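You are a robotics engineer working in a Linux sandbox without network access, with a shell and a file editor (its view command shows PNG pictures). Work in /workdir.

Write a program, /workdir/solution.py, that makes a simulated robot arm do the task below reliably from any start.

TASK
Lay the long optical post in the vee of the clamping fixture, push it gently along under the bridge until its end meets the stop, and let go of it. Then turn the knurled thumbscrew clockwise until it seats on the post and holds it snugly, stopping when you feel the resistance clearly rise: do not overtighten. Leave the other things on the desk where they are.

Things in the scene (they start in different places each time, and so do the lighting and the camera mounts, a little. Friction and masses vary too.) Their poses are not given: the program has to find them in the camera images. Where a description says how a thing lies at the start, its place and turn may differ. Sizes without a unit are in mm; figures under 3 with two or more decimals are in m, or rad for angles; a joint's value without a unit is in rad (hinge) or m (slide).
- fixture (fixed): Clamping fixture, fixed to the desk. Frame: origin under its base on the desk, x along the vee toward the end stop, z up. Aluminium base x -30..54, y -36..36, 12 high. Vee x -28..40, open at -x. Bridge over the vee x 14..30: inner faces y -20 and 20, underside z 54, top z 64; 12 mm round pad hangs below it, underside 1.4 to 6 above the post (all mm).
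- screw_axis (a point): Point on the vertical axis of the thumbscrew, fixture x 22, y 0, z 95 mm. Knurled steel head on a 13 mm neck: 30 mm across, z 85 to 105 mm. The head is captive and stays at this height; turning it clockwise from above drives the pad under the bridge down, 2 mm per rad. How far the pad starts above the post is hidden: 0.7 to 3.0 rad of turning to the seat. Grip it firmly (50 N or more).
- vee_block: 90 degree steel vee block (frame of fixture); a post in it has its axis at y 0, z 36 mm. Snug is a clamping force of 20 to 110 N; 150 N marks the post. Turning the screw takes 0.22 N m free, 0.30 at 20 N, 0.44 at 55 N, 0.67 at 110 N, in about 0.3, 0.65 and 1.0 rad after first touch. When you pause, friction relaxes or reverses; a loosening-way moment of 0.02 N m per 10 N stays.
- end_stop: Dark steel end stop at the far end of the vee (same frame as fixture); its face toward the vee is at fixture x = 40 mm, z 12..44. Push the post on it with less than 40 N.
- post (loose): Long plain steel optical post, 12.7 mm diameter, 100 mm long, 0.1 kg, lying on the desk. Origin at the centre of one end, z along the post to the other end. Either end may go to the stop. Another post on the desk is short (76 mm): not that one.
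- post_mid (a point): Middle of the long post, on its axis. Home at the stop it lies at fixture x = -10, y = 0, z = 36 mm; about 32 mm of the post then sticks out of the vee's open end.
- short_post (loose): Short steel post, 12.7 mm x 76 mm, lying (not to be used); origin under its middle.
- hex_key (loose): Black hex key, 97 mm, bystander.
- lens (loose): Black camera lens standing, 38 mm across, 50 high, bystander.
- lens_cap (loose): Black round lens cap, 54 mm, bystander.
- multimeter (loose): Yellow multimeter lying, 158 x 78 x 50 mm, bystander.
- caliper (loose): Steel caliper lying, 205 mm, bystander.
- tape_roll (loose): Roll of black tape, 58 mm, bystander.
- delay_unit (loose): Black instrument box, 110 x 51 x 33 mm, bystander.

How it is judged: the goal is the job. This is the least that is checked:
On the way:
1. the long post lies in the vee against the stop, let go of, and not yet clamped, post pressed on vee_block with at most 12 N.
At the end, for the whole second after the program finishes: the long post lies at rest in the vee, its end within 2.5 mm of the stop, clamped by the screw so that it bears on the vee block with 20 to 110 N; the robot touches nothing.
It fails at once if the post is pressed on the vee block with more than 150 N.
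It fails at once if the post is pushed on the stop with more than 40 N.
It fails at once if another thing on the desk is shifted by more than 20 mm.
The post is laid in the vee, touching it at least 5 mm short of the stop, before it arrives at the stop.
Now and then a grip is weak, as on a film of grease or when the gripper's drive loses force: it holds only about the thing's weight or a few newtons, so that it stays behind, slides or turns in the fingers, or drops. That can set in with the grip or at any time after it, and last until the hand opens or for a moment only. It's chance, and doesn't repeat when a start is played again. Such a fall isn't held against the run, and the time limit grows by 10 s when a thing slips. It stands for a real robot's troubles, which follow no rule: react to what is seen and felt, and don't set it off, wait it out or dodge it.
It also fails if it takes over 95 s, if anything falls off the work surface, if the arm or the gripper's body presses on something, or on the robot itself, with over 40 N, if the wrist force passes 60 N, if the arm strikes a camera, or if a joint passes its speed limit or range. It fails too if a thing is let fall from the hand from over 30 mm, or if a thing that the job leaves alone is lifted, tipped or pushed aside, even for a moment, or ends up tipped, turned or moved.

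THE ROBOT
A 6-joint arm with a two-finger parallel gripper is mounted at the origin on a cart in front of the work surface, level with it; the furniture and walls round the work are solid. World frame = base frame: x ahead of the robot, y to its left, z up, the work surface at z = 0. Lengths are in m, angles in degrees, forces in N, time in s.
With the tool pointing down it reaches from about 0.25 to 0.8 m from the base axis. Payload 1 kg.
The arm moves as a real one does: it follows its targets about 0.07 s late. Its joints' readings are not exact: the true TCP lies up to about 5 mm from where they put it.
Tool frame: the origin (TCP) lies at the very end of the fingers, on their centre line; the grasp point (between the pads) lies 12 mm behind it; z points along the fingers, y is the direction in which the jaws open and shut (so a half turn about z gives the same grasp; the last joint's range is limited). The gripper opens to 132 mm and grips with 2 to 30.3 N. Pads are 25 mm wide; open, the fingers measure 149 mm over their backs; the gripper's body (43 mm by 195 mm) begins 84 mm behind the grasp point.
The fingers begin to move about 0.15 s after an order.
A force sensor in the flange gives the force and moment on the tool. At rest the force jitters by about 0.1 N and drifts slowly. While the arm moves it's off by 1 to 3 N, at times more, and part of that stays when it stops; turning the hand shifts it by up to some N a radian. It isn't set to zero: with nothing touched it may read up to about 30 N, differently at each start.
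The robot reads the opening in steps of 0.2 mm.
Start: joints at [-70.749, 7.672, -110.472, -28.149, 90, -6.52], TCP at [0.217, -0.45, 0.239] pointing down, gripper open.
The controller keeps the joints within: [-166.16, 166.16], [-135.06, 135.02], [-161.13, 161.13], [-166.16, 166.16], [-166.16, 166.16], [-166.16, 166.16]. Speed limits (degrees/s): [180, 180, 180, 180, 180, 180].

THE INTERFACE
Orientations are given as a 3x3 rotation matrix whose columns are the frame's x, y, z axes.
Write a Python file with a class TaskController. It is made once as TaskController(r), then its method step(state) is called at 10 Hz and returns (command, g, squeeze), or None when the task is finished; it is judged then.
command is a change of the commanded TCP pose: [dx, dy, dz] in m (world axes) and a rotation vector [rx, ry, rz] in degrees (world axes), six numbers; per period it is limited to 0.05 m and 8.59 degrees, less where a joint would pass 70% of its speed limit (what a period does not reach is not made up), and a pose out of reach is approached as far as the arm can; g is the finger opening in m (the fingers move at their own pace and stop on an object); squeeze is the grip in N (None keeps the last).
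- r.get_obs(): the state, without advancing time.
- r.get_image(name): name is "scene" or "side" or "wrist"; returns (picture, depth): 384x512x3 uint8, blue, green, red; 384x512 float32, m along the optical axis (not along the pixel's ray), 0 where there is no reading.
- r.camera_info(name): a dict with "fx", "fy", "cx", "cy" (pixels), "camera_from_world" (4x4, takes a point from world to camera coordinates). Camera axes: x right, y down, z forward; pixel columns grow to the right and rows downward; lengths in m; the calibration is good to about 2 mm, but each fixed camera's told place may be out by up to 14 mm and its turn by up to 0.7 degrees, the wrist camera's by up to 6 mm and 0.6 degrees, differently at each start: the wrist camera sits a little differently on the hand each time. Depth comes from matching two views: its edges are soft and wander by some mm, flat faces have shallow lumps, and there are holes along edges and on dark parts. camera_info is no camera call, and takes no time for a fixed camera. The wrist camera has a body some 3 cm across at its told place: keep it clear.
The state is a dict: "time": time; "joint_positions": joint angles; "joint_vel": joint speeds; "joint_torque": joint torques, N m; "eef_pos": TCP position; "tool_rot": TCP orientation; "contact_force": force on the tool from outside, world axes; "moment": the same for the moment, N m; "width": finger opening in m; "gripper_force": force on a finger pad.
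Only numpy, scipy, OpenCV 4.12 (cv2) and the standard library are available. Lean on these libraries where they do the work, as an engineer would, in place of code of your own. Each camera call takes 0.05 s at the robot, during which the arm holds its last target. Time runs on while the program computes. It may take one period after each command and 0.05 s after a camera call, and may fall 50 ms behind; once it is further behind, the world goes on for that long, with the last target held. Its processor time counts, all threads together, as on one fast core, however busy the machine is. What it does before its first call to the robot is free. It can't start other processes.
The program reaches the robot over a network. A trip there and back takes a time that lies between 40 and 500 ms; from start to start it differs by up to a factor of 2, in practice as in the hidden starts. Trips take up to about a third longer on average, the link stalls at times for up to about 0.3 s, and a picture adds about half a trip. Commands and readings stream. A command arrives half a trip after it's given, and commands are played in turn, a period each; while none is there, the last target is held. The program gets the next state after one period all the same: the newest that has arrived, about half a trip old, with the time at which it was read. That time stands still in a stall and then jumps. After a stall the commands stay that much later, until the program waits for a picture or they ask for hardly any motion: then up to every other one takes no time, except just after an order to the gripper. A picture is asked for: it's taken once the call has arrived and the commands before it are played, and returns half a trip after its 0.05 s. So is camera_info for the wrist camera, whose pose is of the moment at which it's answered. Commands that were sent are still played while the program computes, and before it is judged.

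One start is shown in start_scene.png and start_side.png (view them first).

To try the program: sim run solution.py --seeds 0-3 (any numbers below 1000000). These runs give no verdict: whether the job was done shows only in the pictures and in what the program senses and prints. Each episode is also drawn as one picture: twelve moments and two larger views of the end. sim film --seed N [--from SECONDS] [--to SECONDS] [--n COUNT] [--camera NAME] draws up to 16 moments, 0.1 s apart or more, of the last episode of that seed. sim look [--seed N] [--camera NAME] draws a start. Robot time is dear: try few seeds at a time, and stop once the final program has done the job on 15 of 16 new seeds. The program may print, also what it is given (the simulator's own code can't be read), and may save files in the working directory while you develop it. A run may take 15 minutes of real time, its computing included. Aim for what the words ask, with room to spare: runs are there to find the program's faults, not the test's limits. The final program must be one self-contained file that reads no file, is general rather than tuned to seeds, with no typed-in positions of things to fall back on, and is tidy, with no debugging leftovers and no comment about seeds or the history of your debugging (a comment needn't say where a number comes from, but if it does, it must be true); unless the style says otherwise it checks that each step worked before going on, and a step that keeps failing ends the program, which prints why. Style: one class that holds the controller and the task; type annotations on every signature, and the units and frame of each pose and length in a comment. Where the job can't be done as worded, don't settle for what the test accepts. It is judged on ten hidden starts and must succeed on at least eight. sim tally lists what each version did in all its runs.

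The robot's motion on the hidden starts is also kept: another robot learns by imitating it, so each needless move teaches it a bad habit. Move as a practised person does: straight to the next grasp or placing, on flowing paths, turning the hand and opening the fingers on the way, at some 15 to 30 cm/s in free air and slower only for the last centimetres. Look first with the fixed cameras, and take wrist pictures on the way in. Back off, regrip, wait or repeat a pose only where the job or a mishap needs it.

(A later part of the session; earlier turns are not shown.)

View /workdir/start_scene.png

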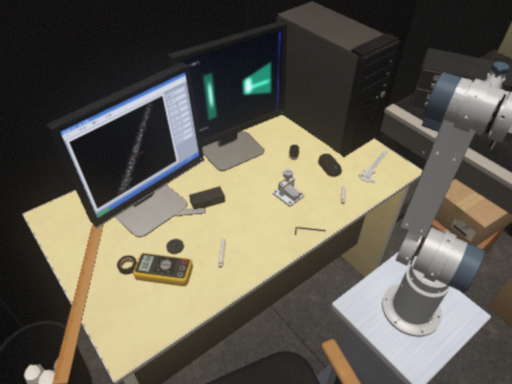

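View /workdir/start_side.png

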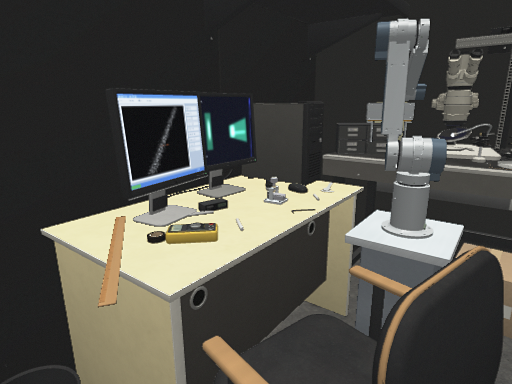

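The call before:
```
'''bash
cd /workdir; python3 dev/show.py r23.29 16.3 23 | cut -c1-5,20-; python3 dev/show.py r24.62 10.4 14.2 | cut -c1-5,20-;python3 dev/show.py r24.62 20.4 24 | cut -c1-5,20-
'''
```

```text
16.39   22.0    0.0   86.0   72.6   -0.0 |   22.0    0.0   86.1   72.6   -0.1 |   0.0   0.0   0.0  0.00  0.00  0.00 | 50.0 0
16.49   22.0    0.0   86.0   72.6   -0.0 |   22.0    0.0   86.0   72.6   -0.1 |   0.0   0.0   0.0  0.00  0.00  0.00 | 50.0 0
16.59   22.0    0.0   86.0   72.6   -0.0 |   22.0    0.0   86.0   72.6   -0.1 |  -0.2  -0.3  -0.4 -0.00 -0.00  0.00 | 36.9 0
16.69   22.0    0.0   86.0   72.6   -0.0 |   21.7    0.2   85.9   72.6   -0.1 |  -2.8  10.6  15.0  2.17  0.48 -0.01 | 29.5 30
16.78   21.6    0.0   86.5   70.9   -0.0 |   21.7    0.2   85.9   72.6   -0.1 |  -2.7  11.0  15.0  2.12  0.51 -0.01 | 29.5 30
16.89   21.1    0.1   87.0   67.5   -0.0 |   21.7    0.2   85.9   72.6   -0.1 |  -2.6  10.5  15.0  2.12  0.51  0.02 | 29.5 30
16.99   20.7    0.1   87.4   62.6   -0.0 |   21.7    0.2   85.9   71.3   -0.1 |  -3.1   9.8  14.5  1.93  0.56  0.21 | 29.5 30
17.09   20.5    0.1   87.8   57.7   -0.0 |   21.7    0.2   85.9   68.3   -0.1 |  -3.0   5.7  12.4  1.19  0.55  0.21 | 29.5 30
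17.19   20.5   -0.0   87.8   52.8   -0.0 |   21.7    0.2   86.0   63.9   -0.2 |  -0.6  -3.0   2.0 -0.53  0.25  0.22 | 29.5 30
17.29   20.8   -0.2   87.8   48.0   -0.0 |   21.7    0.1   86.1   59.2   -0.2 |  -0.6  -8.5  -2.6 -1.50 -0.02  0.23 | 29.5 30
17.39   21.1   -0.4   87.7   43.1   -0.0 |   21.7    0.1   86.1   54.6   -0.2 |   0.4 -10.4  -5.2 -1.84 -0.26  0.22 | 29.5 30
17.49   21.5   -0.5   87.6   38.2   -0.0 |   21.8    0.0   86.1   49.7   -0.2 |   2.5 -12.5  -6.9 -2.16 -0.56  0.22 | 29.5 30
17.59   22.0   -0.8   87.3   33.4   -0.0 |   21.8   -0.0   86.1   44.9   -0.1 |   4.8 -13.5  -8.8 -2.40 -0.92  0.22 | 29.5 30
17.68   22.5   -1.0   87.0   28.5   -0.0 |   21.9   -0.1   86.2   40.4   -0.1 |   5.8 -14.1 -10.6 -2.55 -1.24  0.22 | 29.5 30
17.79   23.1   -1.2   86.6   23.6   -0.0 |   21.9   -0.2   86.2   35.2   -0.1 |   8.4 -15.4 -12.3 -2.64 -1.64  0.22 | 29.5 30
17.89   23.6   -1.5   86.4   18.8   -0.0 |   22.0   -0.3   86.1   30.3   -0.1 |   8.6 -13.9  -9.3 -2.32 -1.60  0.22 | 29.5 30
17.99   23.8   -1.6   86.4   13.9   -0.0 |   22.2   -0.3   86.1   25.4   -0.1 |   2.0  -8.7  -1.4 -1.20 -0.42  0.21 | 29.5 30
18.09   23.7   -1.8   86.5    9.0   -0.0 |   22.3   -0.4   86.0   20.6   -0.1 |  -2.4  -6.8   4.5 -0.58  0.47  0.19 | 29.5 30
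18.20   23.6   -1.9   86.6    4.1   -0.0 |   22.4   -0.5   86.0   15.3   -0.1 |  -3.2  -6.5   5.5 -0.55  0.66  0.17 | 29.5 30
18.29   23.6   -2.1   86.6   -0.7   -0.0 |   22.4   -0.6   86.0   10.9   -0.1 |  -2.2  -7.3   3.9 -0.69  0.48  0.17 | 29.5 30
18.40   23.5   -2.3   86.6   -5.6   -0.0 |   22.4   -0.7   86.0    5.6   -0.1 |  -0.6  -8.5   3.3 -0.82  0.26  0.18 | 29.5 30
18.49   23.5   -2.4   86.6  -10.5   -0.0 |   22.4   -0.8   86.0    1.1   -0.1 |  -0.5  -8.2   3.5 -0.90  0.08  0.19 | 29.5 30
18.58   23.5   -2.6   86.6  -15.3   -0.0 |   22.4   -0.9   86.0   -3.3   -0.1 |   0.8  -9.0   2.5 -0.95 -0.06  0.18 | 29.5 30
18.69   23.5   -2.8   86.6  -20.2   -0.0 |   22.3   -1.0   86.0   -8.6   -0.2 |   2.1 -10.0   2.7 -0.99 -0.21  0.18 | 29.5 30
18.79   23.5   -3.0   86.6  -25.1   -0.0 |   22.3   -1.1   86.0  -13.4   -0.2 |   2.2  -9.7   2.7 -1.01 -0.30  0.18 | 29.5 30
18.89   23.5   -3.3   86.6  -30.0   -0.0 |   22.3   -1.2   86.0  -18.3   -0.2 |   2.6 -10.4   3.1 -1.04 -0.37  0.18 | 29.5 30
18.99   23.5   -3.5   86.6  -34.8   -0.0 |   22.3   -1.3   86.0  -23.1   -0.2 |   3.3 -10.2   2.7 -1.06 -0.40  0.17 | 29.5 30
19.09   23.5   -3.7   86.6  -39.7   -0.0 |   22.3   -1.4   86.0  -28.0   -0.2 |   3.7 -11.0   3.2 -1.09 -0.38  0.17 | 29.5 30
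19.20   23.4   -3.9   86.7  -44.6   -0.0 |   22.2   -1.5   86.0  -33.3   -0.2 |   2.5 -10.3   4.6 -0.96 -0.17  0.18 | 29.5 30
19.29   23.3   -4.1   86.8  -49.4   -0.0 |   22.2   -1.6   86.0  -37.7   -0.2 |   2.6 -10.2   4.7 -1.04 -0.01  0.19 | 29.5 30
19.38   23.1   -4.2   86.9  -54.3   -0.0 |   22.2   -1.7   86.0  -42.2   -0.2 |   1.8 -11.3   6.6 -1.21  0.15  0.18 | 29.5 30
19.49   22.9   -4.4   87.2  -59.2   -0.0 |   22.1   -1.8   86.0  -47.4   -0.2 |   1.2 -12.3   9.0 -1.40  0.27  0.18 | 29.5 30
19.59   22.6   -4.5   87.5  -64.0   -0.0 |   22.1   -1.8   86.0  -52.3   -0.2 |   0.7 -13.6  10.8 -1.60  0.38  0.18 | 29.5 30
19.69   22.2   -4.6   87.9  -68.9   -0.0 |   22.0   -1.9   85.9  -57.2   -0.2 |   0.5 -14.9  13.7 -1.82  0.44  0.17 | 29.5 30
19.79   21.8   -4.7   88.4  -73.8   -0.0 |   21.9   -2.0   85.9  -62.0   -0.2 |   1.4 -15.4  16.2 -2.10  0.50  0.18 | 29.5 30
19.89   21.5   -4.8   88.8  -78.7   -0.0 |   21.8   -2.0   86.0  -66.9   -0.2 |   2.4 -12.3  12.0 -1.57  0.11  0.20 | 29.5 30
19.99   21.4   -4.9   88.9  -83.5   -0.0 |   21.6   -2.1   86.1  -71.7   -0.2 |   5.3  -8.5   5.4 -0.66 -0.31  0.20 | 29.5 30
20.09   21.4   -5.0   88.9  -88.4   -0.0 |   21.5   -2.1   86.1  -76.6   -0.2 |   6.1  -4.9   0.9 -0.03 -0.50  0.22 | 29.5 30
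20.19   21.4   -5.1   88.9  -92.8   -0.0 |   21.4   -2.1   86.1  -81.5   -0.2 |   5.9  -4.8   1.9  0.00 -0.47  0.24 | 29.5 30
20.29   21.4   -5.2   88.9  -96.8   -0.0 |   21.3   -2.1   86.2  -86.3   -0.2 |   6.1  -5.3   2.6 -0.19 -0.42  0.24 | 29.5 30
20.39   21.3   -5.3   88.9  -99.9   -0.0 |   21.2   -2.1   86.2  -90.8   -0.2 |   6.7  -5.8   4.5 -0.36 -0.39  0.27 | 29.5 30
20.49   21.2   -5.4   89.0 -102.2   -0.0 |   21.1   -2.1   86.2  -94.9   -0.2 |   6.6  -6.4   4.5 -0.46 -0.39  0.27 | 29.5 30
20.59   21.1   -5.4   89.1 -103.9   -0.0 |   21.0   -2.2   86.2  -98.3   -0.2 |   7.1  -6.3   4.6 -0.44 -0.36  0.30 | 29.5 30
20.69   21.0   -5.5   89.1 -105.6   -0.0 |   21.0   -2.1   86.2 -100.9   -0.2 |   6.7  -6.1   4.0 -0.36 -0.33  0.29 | 29.5 30
20.79   21.0   -5.5   89.1 -107.4   -0.0 |   20.9   -2.1   86.3 -102.8   -0.2 |   5.9  -5.3   3.3 -0.27 -0.27  0.30 | 29.5 30
20.89   20.9   -5.5   89.1 -109.1   -0.0 |   20.9   -2.1   86.3 -104.5   -0.2 |   6.2  -5.0   1.6 -0.17 -0.19  0.32 | 29.5 30
20.99   21.0   -5.5   89.1 -110.8   -0.0 |   20.8   -2.1   86.3 -106.3   -0.1 |   3.9  -0.7  -3.2  0.55  0.15  0.31 | 29.5 30
21.09   21.3   -5.5   88.9 -112.5   -0.0 |   20.7   -2.2   86.4 -108.1   -0.1 |   2.1   1.7  -7.0  1.09  0.55  0.31 | 29.5 30
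21.20   21.6   -5.4   88.7 -114.2   -0.0 |   20.6   -2.2   86.4 -110.0   -0.0 |   0.3   2.4  -8.2  1.19  0.79  0.31 | 29.5 30
21.29   21.8   -5.4   88.6 -115.9   -0.0 |   20.6   -2.2   86.4 -111.6   -0.0 |   0.3   1.2  -6.2  0.94  0.78  0.29 | 29.5 30
21.39   22.0   -5.3   88.5 -117.7   -0.0 |   20.6   -2.2   86.4 -113.3   -0.0 |   0.9  -0.7  -4.5  0.65  0.76  0.35 | 29.5 30
21.49   22.1   -5.2   88.5 -119.4   -0.0 |   20.6   -2.2   86.4 -115.0   -0.1 |   0.9  -2.0  -3.1  0.38  0.73  0.34 | 29.5 30
21.59   22.2   -5.1   88.5 -121.1   -0.0 |   20.6   -2.1   86.4 -116.8   -0.1 |   1.6  -2.2  -1.4  0.19  0.63  0.32 | 29.5 30
21.69   22.3   -5.0   88.5 -122.8   -0.0 |   20.5   -2.1   86.4 -118.5   -0.1 |   1.5  -3.7   0.5 -0.03  0.60  0.38 | 29.5 30
21.79   22.3   -4.8   88.5 -124.5   -0.0 |   20.5   -2.1   86.4 -120.2   -0.1 |   1.4  -4.2   1.8 -0.26  0.56  0.35 | 29.5 30
21.89   22.2   -4.7   88.6 -126.3   -0.0 |   20.5   -2.1   86.4 -122.0   -0.1 |   3.0  -5.9   3.5 -0.48  0.46  0.29 | 29.5 30
21.99   22.2   -4.6   88.6 -128.0   -0.0 |   20.5   -2.1   86.4 -123.7   -0.1 |   3.4  -6.7   5.0 -0.69  0.36  0.37 | 29.5 30
22.09   22.0   -4.4   88.8 -129.7   -0.0 |   20.5   -2.1   86.4 -125.4   -0.1 |   3.4  -7.4   6.9 -0.92  0.25  0.32 | 29.5 30
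22.19   21.9   -4.3   89.0 -131.4   -0.0 |   20.5   -2.0   86.4 -127.1   -0.1 |   4.0  -8.5   8.4 -1.13  0.16  0.38 | 29.5 30
22.29   21.9   -4.3   89.0 -131.4   -0.0 |   20.4   -2.0   86.4 -128.9   -0.1 |   3.1  -5.7   4.6 -0.65  0.38  0.43 | 29.5 30
22.39   21.9   -4.3   89.0 -131.4   -0.0 |   20.3   -2.0   86.5 -130.6   -0.1 |   1.7  -4.0   1.7 -0.30  0.59  0.33 | 29.5 30
22.50   21.9   -4.3   89.0 -131.4   -0.0 |   20.3   -2.0   86.5 -131.2   -0.1 |   0.1  -1.4  -3.1  0.32  0.94  0.32 | 29.5 30
22.58   21.9   -4.3   91.9 -131.4   -0.0 |   20.0   -2.6   86.6 -131.3   -0.3 |   0.0   0.0   0.0  0.00  0.00  0.00 | 39.3 0
22.69   21.9   -4.3   99.6 -131.4   -0.0 |   20.7   -3.3   87.6 -131.4   -0.2 |   0.2   0.2   0.1  0.01  0.00  0.00 | 48.8 0
22.78   21.9   -4.3  111.9 -131.4   -0.0 |   20.8   -3.6   89.4 -131.4   -0.2 |   0.1   0.0  -0.1  0.02  0.00  0.00 | 49.7 0
22.89   21.9   -4.3  123.5 -131.4   -0.0 |   20.9   -3.9   95.7 -131.4   -0.2 |  -0.4   0.3  -0.9  0.01  0.01  0.00 | 50.0 0
22.99   21.9   -4.3  131.8 -131.4   -0.0 |   21.2   -4.0  107.0 -131.4   -0.2 |   0.1   0.3  -0.2 -0.00  0.00 -0.00 | 50.0 0
10.47  -81.7    0.0   34.4    0.0    0.5 |  -81.8   -0.0   41.0   -0.0    0.4 |   0.3   0.3  -0.2  0.01 -0.02  0.00 | 11.9 30
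10.57  -81.7    0.0   33.6    0.0    0.5 |  -81.6    0.2   37.7    0.0    0.4 |  -0.2  -0.1  -0.0 -0.01 -0.02  0.00 | 11.9 30
10.69  -81.7    0.0   33.1    0.0    0.5 |  -81.5    0.2   35.2    0.0    0.4 |   0.3   0.2   0.1  0.00 -0.03  0.00 | 11.9 30
10.78  -81.7    0.0   32.6    0.0    0.5 |  -81.5    0.3   34.2    0.0    0.4 |  -0.1  -0.3   0.0  0.00 -0.01  0.00 | 11.9 30
10.88  -81.7    0.0   32.1    0.0    0.5 |  -81.3    0.3   33.8    0.0    0.4 |  -0.3  -0.1   0.6 -0.04 -0.02 -0.02 | 11.9 30
10.97  -81.7    0.0   31.6    0.0    0.5 |  -81.2    0.3   33.5    0.0    0.3 |   0.0  -0.6   0.5 -0.08 -0.04 -0.04 | 11.9 30
11.08  -81.7    0.0   31.1    0.0    0.5 |  -81.1    0.3   33.0    0.0    0.3 |  -0.2  -1.2   0.9 -0.22 -0.04 -0.07 | 11.9 30
11.18  -81.7    0.0   30.6    0.0    0.5 |  -81.0    0.3   32.6    0.0    0.3 |  -0.9  -2.0   1.8 -0.35 -0.04 -0.09 | 11.9 30
11.28  -78.7   -0.1   32.0    0.0    0.5 |  -80.9    0.3   32.1    0.0    0.3 |  -0.9  -2.7   2.9 -0.48 -0.05 -0.13 | 11.9 30
11.38  -75.7   -0.2   32.1    0.0    0.5 |  -80.8    0.3   31.7    0.0    0.3 |  -1.4  -3.3   3.9 -0.60 -0.08 -0.16 | 11.9 30
11.48  -72.7   -0.3   32.1    0.0    0.5 |  -79.2    0.5   32.2    0.0    0.2 |  -1.6  -3.2   1.9 -0.64  0.06 -0.17 | 12.1 30
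11.58  -69.7   -0.4   32.1    0.0    0.5 |  -76.0    0.9   33.0    0.1    0.2 |  -1.1  -2.7   2.1 -0.56  0.03 -0.14 | 11.9 30
11.68  -66.7   -0.6   32.2    0.0    0.5 |  -73.0    1.2   33.0    0.1    0.2 |  -1.6  -4.6   4.3 -0.88  0.07 -0.20 | 12.1 30
11.78  -63.7   -0.8   32.4    0.0    0.5 |  -70.4    1.3   33.0    0.2    0.3 |  -1.8  -5.0   4.7 -0.97  0.09 -0.22 | 12.1 30
11.88  -60.7   -1.0   32.5    0.0    0.5 |  -67.4    1.1   33.0    0.2    0.3 |  -1.9  -5.0   3.9 -0.92  0.09 -0.20 | 12.1 30
11.98  -57.7   -1.1   32.6    0.0    0.5 |  -64.2    0.8   33.1    0.2    0.3 |  -1.4  -4.1   4.0 -0.82  0.10 -0.17 | 12.1 30
12.08  -54.7   -1.3   32.6    0.0    0.5 |  -61.4    0.4   32.9    0.1    0.3 |  -1.4  -3.3   3.1 -0.66  0.08 -0.13 | 11.9 30
12.18  -52.2   -1.4   32.7    0.0    0.5 |  -58.6   -0.1   32.8    0.1    0.4 |  -1.1  -2.3   2.0 -0.51  0.06 -0.09 | 11.9 30
12.28  -50.6   -1.5   32.7    0.0    0.5 |  -55.7   -0.3   32.8    0.1    0.4 |  -1.2  -1.8   1.3 -0.39  0.04 -0.07 | 11.9 30
12.38  -49.5   -1.5   32.6    0.0    0.5 |  -52.9   -0.5   32.8    0.1    0.4 |  -1.1  -0.9   0.9 -0.25  0.00 -0.06 | 11.9 30
12.48  -48.8   -1.5   32.6    0.0    0.5 |  -51.0   -0.6   32.8    0.1    0.4 |  -0.4  -0.4   0.5 -0.15 -0.03 -0.06 | 11.9 30
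12.58  -48.4   -1.6   32.5    0.0    0.5 |  -49.8   -0.7   32.8    0.1    0.4 |  -0.2  -0.2   0.0 -0.11 -0.03 -0.05 | 11.9 30
12.69  -48.0   -1.6   32.5    0.0    0.5 |  -48.9   -0.8   32.8    0.0    0.4 |  -0.4  -0.3  -0.2 -0.08 -0.02 -0.03 | 11.9 30
12.78  -47.6   -1.6   32.4    0.0    0.5 |  -48.4   -0.9   32.8    0.0    0.4 |  -0.4   0.0  -0.0 -0.07 -0.02 -0.03 | 11.9 30
12.88  -47.2   -1.6   32.3    0.0    0.5 |  -48.0   -1.0   32.8    0.0    0.4 |  -0.3   0.1  -0.1 -0.06 -0.02 -0.03 | 11.9 30
12.98  -46.8   -1.6   32.3    0.0    0.5 |  -47.5   -1.0   32.8    0.0    0.4 |  -0.3  -0.1  -0.0 -0.06 -0.02 -0.02 | 11.9 30
13.08  -46.4   -1.6   32.2    0.0    0.5 |  -47.1   -1.0   32.7    0.0    0.4 |  -0.0   0.0   0.1 -0.06 -0.03 -0.03 | 11.9 30
13.18  -46.0   -1.6   32.2    0.0    0.5 |  -46.7   -1.1   32.7    0.0    0.4 |  -0.3   0.1  -0.1 -0.06 -0.02 -0.03 | 11.9 30
13.28  -45.6   -1.6   32.1    0.0    0.5 |  -46.2   -1.1   32.6    0.0    0.4 |  -0.3  -0.6  -0.2 -0.08 -0.02 -0.02 | 11.9 30
13.38  -45.2   -1.7   32.0    0.0    0.5 |  -46.2   -1.1   32.3    0.0    0.4 |  -2.1  -0.2   0.2 -0.06  0.29 -0.02 | 11.9 30
13.48  -47.0   -1.7   32.0    0.0    0.5 |  -46.2   -1.2   32.1    0.0    0.5 |  -5.1  -0.6   2.0 -0.16  0.73 -0.01 | 11.9 30
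13.58  -47.0   -1.7   32.0    0.0    0.5 |  -46.1   -1.4   31.9    0.0    0.5 |  -7.4  -1.4   4.2 -0.31  1.19  0.01 | 11.9 30
13.68  -47.0   -1.7   32.0    0.0    0.5 |  -46.1   -1.4   31.9    0.0    0.5 |  -7.1  -1.2   3.9 -0.30  1.16  0.01 | 11.9 30
13.78  -47.0   -1.7   32.0    0.0    0.5 |  -46.1   -1.4   31.9    0.0    0.5 |  -7.3  -1.2   4.0 -0.30  1.16  0.00 | 11.9 30
13.88  -47.0   -1.7   36.6    0.0    0.5 |  -45.5   -1.3   32.3    0.0    0.4 |   0.0   0.0   0.0  0.00  0.00  0.00 | 23.6 0
13.98  -47.0   -1.7   46.8    0.0    0.5 |  -45.4   -1.3   32.4    0.0    0.4 |  -0.4   0.0   0.3 -0.02  0.02  0.01 | 44.3 0
14.08  -46.8   -1.7   62.7    0.2    0.5 |  -45.5   -1.3   34.0    0.0    0.4 |  -0.0   0.1  -0.1 -0.01 -0.01 -0.01 | 49.3 0
14.19  -46.0   -1.6   84.4    1.3    0.5 |  -46.6   -1.4   42.8    0.0    0.6 |   0.3  -0.4  -1.0 -0.03 -0.01 -0.01 | 50.0 0
20.42   23.3   -1.0   87.3  -48.6   -0.0 |   23.4   -1.2   86.4  -35.6   -0.2 |  -2.2  -2.3  10.4 -0.93  0.46  0.24 | 29.5 30
20.52   23.1   -1.1   87.7  -53.5   -0.0 |   23.3   -1.3   86.4  -40.9   -0.2 |  -2.1  -3.7  12.5 -1.11  0.48  0.24 | 29.5 30
20.62   22.9   -1.2   88.1  -58.3   -0.0 |   23.3   -1.4   86.3  -45.3   -0.2 |  -2.5  -3.7  13.6 -1.27  0.49  0.24 | 29.5 30
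20.72   22.6   -1.3   88.6  -63.2   -0.0 |   23.2   -1.5   86.3  -50.2   -0.2 |  -2.6  -5.1  15.7 -1.45  0.47  0.25 | 29.5 30
20.82   22.5   -1.4   89.0  -68.1   -0.0 |   23.1   -1.5   86.4  -55.5   -0.2 |  -0.2  -2.1  10.7 -0.76  0.01  0.24 | 29.5 30
20.92   22.5   -1.5   89.1  -72.9   -0.0 |   23.0   -1.6   86.4  -59.9   -0.1 |   0.7   0.8   5.6 -0.14 -0.24  0.25 | 29.5 30
21.02   22.6   -1.5   89.1  -77.8   -0.0 |   22.8   -1.6   86.4  -64.8   -0.1 |   1.1   3.9   3.3  0.42 -0.38  0.24 | 29.5 30
21.12   22.7   -1.5   89.1  -82.7   -0.0 |   22.8   -1.7   86.5  -69.7   -0.1 |   0.8   5.1   2.5  0.56 -0.38  0.25 | 29.5 30
21.22   22.8   -1.6   89.1  -87.6   -0.0 |   22.7   -1.7   86.5  -74.5   -0.1 |   1.2   5.3   4.4  0.47 -0.33  0.26 | 29.5 30
21.32   22.9   -1.6   89.2  -92.4   -0.0 |   22.6   -1.7   86.5  -79.4   -0.1 |  -0.1   3.0   4.9  0.28 -0.29  0.29 | 29.5 30
21.42   22.9   -1.7   89.4  -96.7   -0.0 |   22.5   -1.8   86.5  -84.3   -0.1 |  -0.3   2.9   6.8  0.20 -0.28  0.30 | 29.5 30
21.52   22.9   -1.7   89.5 -100.6   -0.0 |   22.4   -1.8   86.5  -89.1   -0.1 |   0.4   2.6   7.0  0.15 -0.27  0.31 | 29.5 30
21.62   23.0   -1.8   89.7 -104.1   -0.0 |   22.3   -1.8   86.5  -93.7   -0.1 |  -0.4   2.9   6.9  0.22 -0.22  0.32 | 29.5 30
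21.72   23.0   -1.8   89.8 -106.9   -0.0 |   22.2   -1.8   86.6  -97.9   -0.1 |  -0.5   3.2   6.6  0.23 -0.19  0.33 | 29.5 30
21.82   23.1   -1.8   89.9 -109.3   -0.0 |   22.2   -1.8   86.6 -102.0   -0.2 |  -0.9   3.4   6.2  0.22 -0.16  0.33 | 29.5 30
21.93   23.1   -1.9   90.1 -111.0   -0.0 |   22.1   -1.8   86.6 -105.1   -0.2 |  -1.5   2.8   6.5  0.23 -0.08  0.35 | 29.5 30
22.02   23.1   -1.9   90.2 -112.7   -0.0 |   22.1   -1.8   86.7 -107.7   -0.2 |  -1.6   2.7   5.5  0.23 -0.02  0.35 | 29.5 30
22.12   23.2   -1.9   90.3 -114.4   -0.0 |   22.0   -1.8   86.7 -109.7   -0.2 |  -1.8   3.4   4.9  0.27  0.04  0.35 | 29.5 30
22.15   23.3   -1.9   90.3 -116.2   -0.0 |   22.0   -1.7   86.7 -110.3   -0.2 |  -1.9   2.8   4.5  0.28  0.05  0.37 | 29.5 30
22.15   23.3   -1.9   90.3 -117.9   -0.0 |   22.0   -1.7   86.7 -110.3   -0.2 |  -1.9   2.8   4.5  0.28  0.05  0.37 | 29.5 30
22.42   23.6   -1.9   90.3 -119.6   -0.0 |   21.9   -1.8   86.8 -114.3   -0.3 |  -5.4   7.7  -4.6  1.33  0.68  0.36 | 29.5 30
22.51   23.9   -1.9   90.1 -121.3   -0.0 |   21.8   -1.8   86.8 -115.5   -0.3 |  -6.3   8.5  -7.1  1.53  0.85  0.36 | 29.5 30
22.62   24.2   -1.9   90.0 -123.0   -0.0 |   21.8   -1.8   86.8 -117.3   -0.3 |  -5.6   7.6  -6.0  1.31  0.81  0.36 | 29.5 30
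22.72   24.5   -1.8   89.8 -124.8   -0.0 |   21.8   -1.8   86.8 -119.0   -0.3 |  -5.6   6.7  -5.9  1.08  0.76  0.37 | 29.5 30
22.81   24.7   -1.8   89.7 -126.5   -0.0 |   21.8   -1.7   86.8 -120.6   -0.4 |  -5.2   4.7  -6.6  0.83  0.67  0.40 | 29.5 30
22.92   24.8   -1.8   89.5 -128.2   -0.0 |   21.8   -1.7   86.9 -122.4   -0.4 |  -4.5   3.3  -7.2  0.53  0.53  0.38 | 29.5 30
23.02   24.9   -1.7   89.3 -129.9   -0.0 |   21.7   -1.7   86.9 -124.2   -0.5 |  -3.2   1.8  -7.8  0.26  0.33  0.36 | 29.5 30
23.12   24.9   -1.7   89.1 -131.6   -0.0 |   21.7   -1.7   86.9 -125.9   -0.5 |  -2.4   0.5  -8.9 -0.01  0.13  0.42 | 29.5 30
23.22   24.8   -1.7   88.9 -133.4   -0.0 |   21.8   -1.7   86.9 -127.6   -0.5 |  -1.0  -1.5  -9.2 -0.34 -0.12  0.38 | 29.5 30
23.32   24.7   -1.7   88.6 -135.1   -0.0 |   21.8   -1.6   86.9 -129.3   -0.5 |   0.2  -2.6  -9.1 -0.63 -0.40  0.44 | 29.5 30
23.42   24.5   -1.7   88.4 -136.8   -0.0 |   21.7   -1.6   86.9 -131.1   -0.5 |   1.3  -3.4  -7.9 -0.76 -0.58  0.40 | 29.5 30
23.51   24.5   -1.7   88.4 -136.8   -0.0 |   21.7   -1.6   86.9 -132.6   -0.5 |   2.1  -4.1  -7.0 -0.89 -0.75  0.46 | 29.5 30
23.62   24.5   -1.7   88.4 -136.8   -0.0 |   21.7   -1.5   86.9 -134.7   -0.6 |   3.3  -3.9  -6.3 -1.02 -0.96  0.39 | 29.5 30
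23.72   24.5   -1.7   88.4 -136.8   -0.0 |   21.7   -1.5   86.9 -136.2   -0.6 |   4.5  -4.9  -4.9 -1.11 -1.12  0.44 | 29.5 30
23.81   24.5   -1.7   88.4 -136.8   -0.0 |   21.7   -1.5   86.9 -136.7   -0.6 |   4.5  -4.9  -4.9 -1.14 -1.17  0.42 | 29.5 30
23.92   24.5   -1.7   91.3 -136.8   -0.0 |   24.8   -1.3   89.5 -136.9   -0.1 |   0.0   0.0   0.0 -0.00  0.00  0.00 | 40.9 0
```

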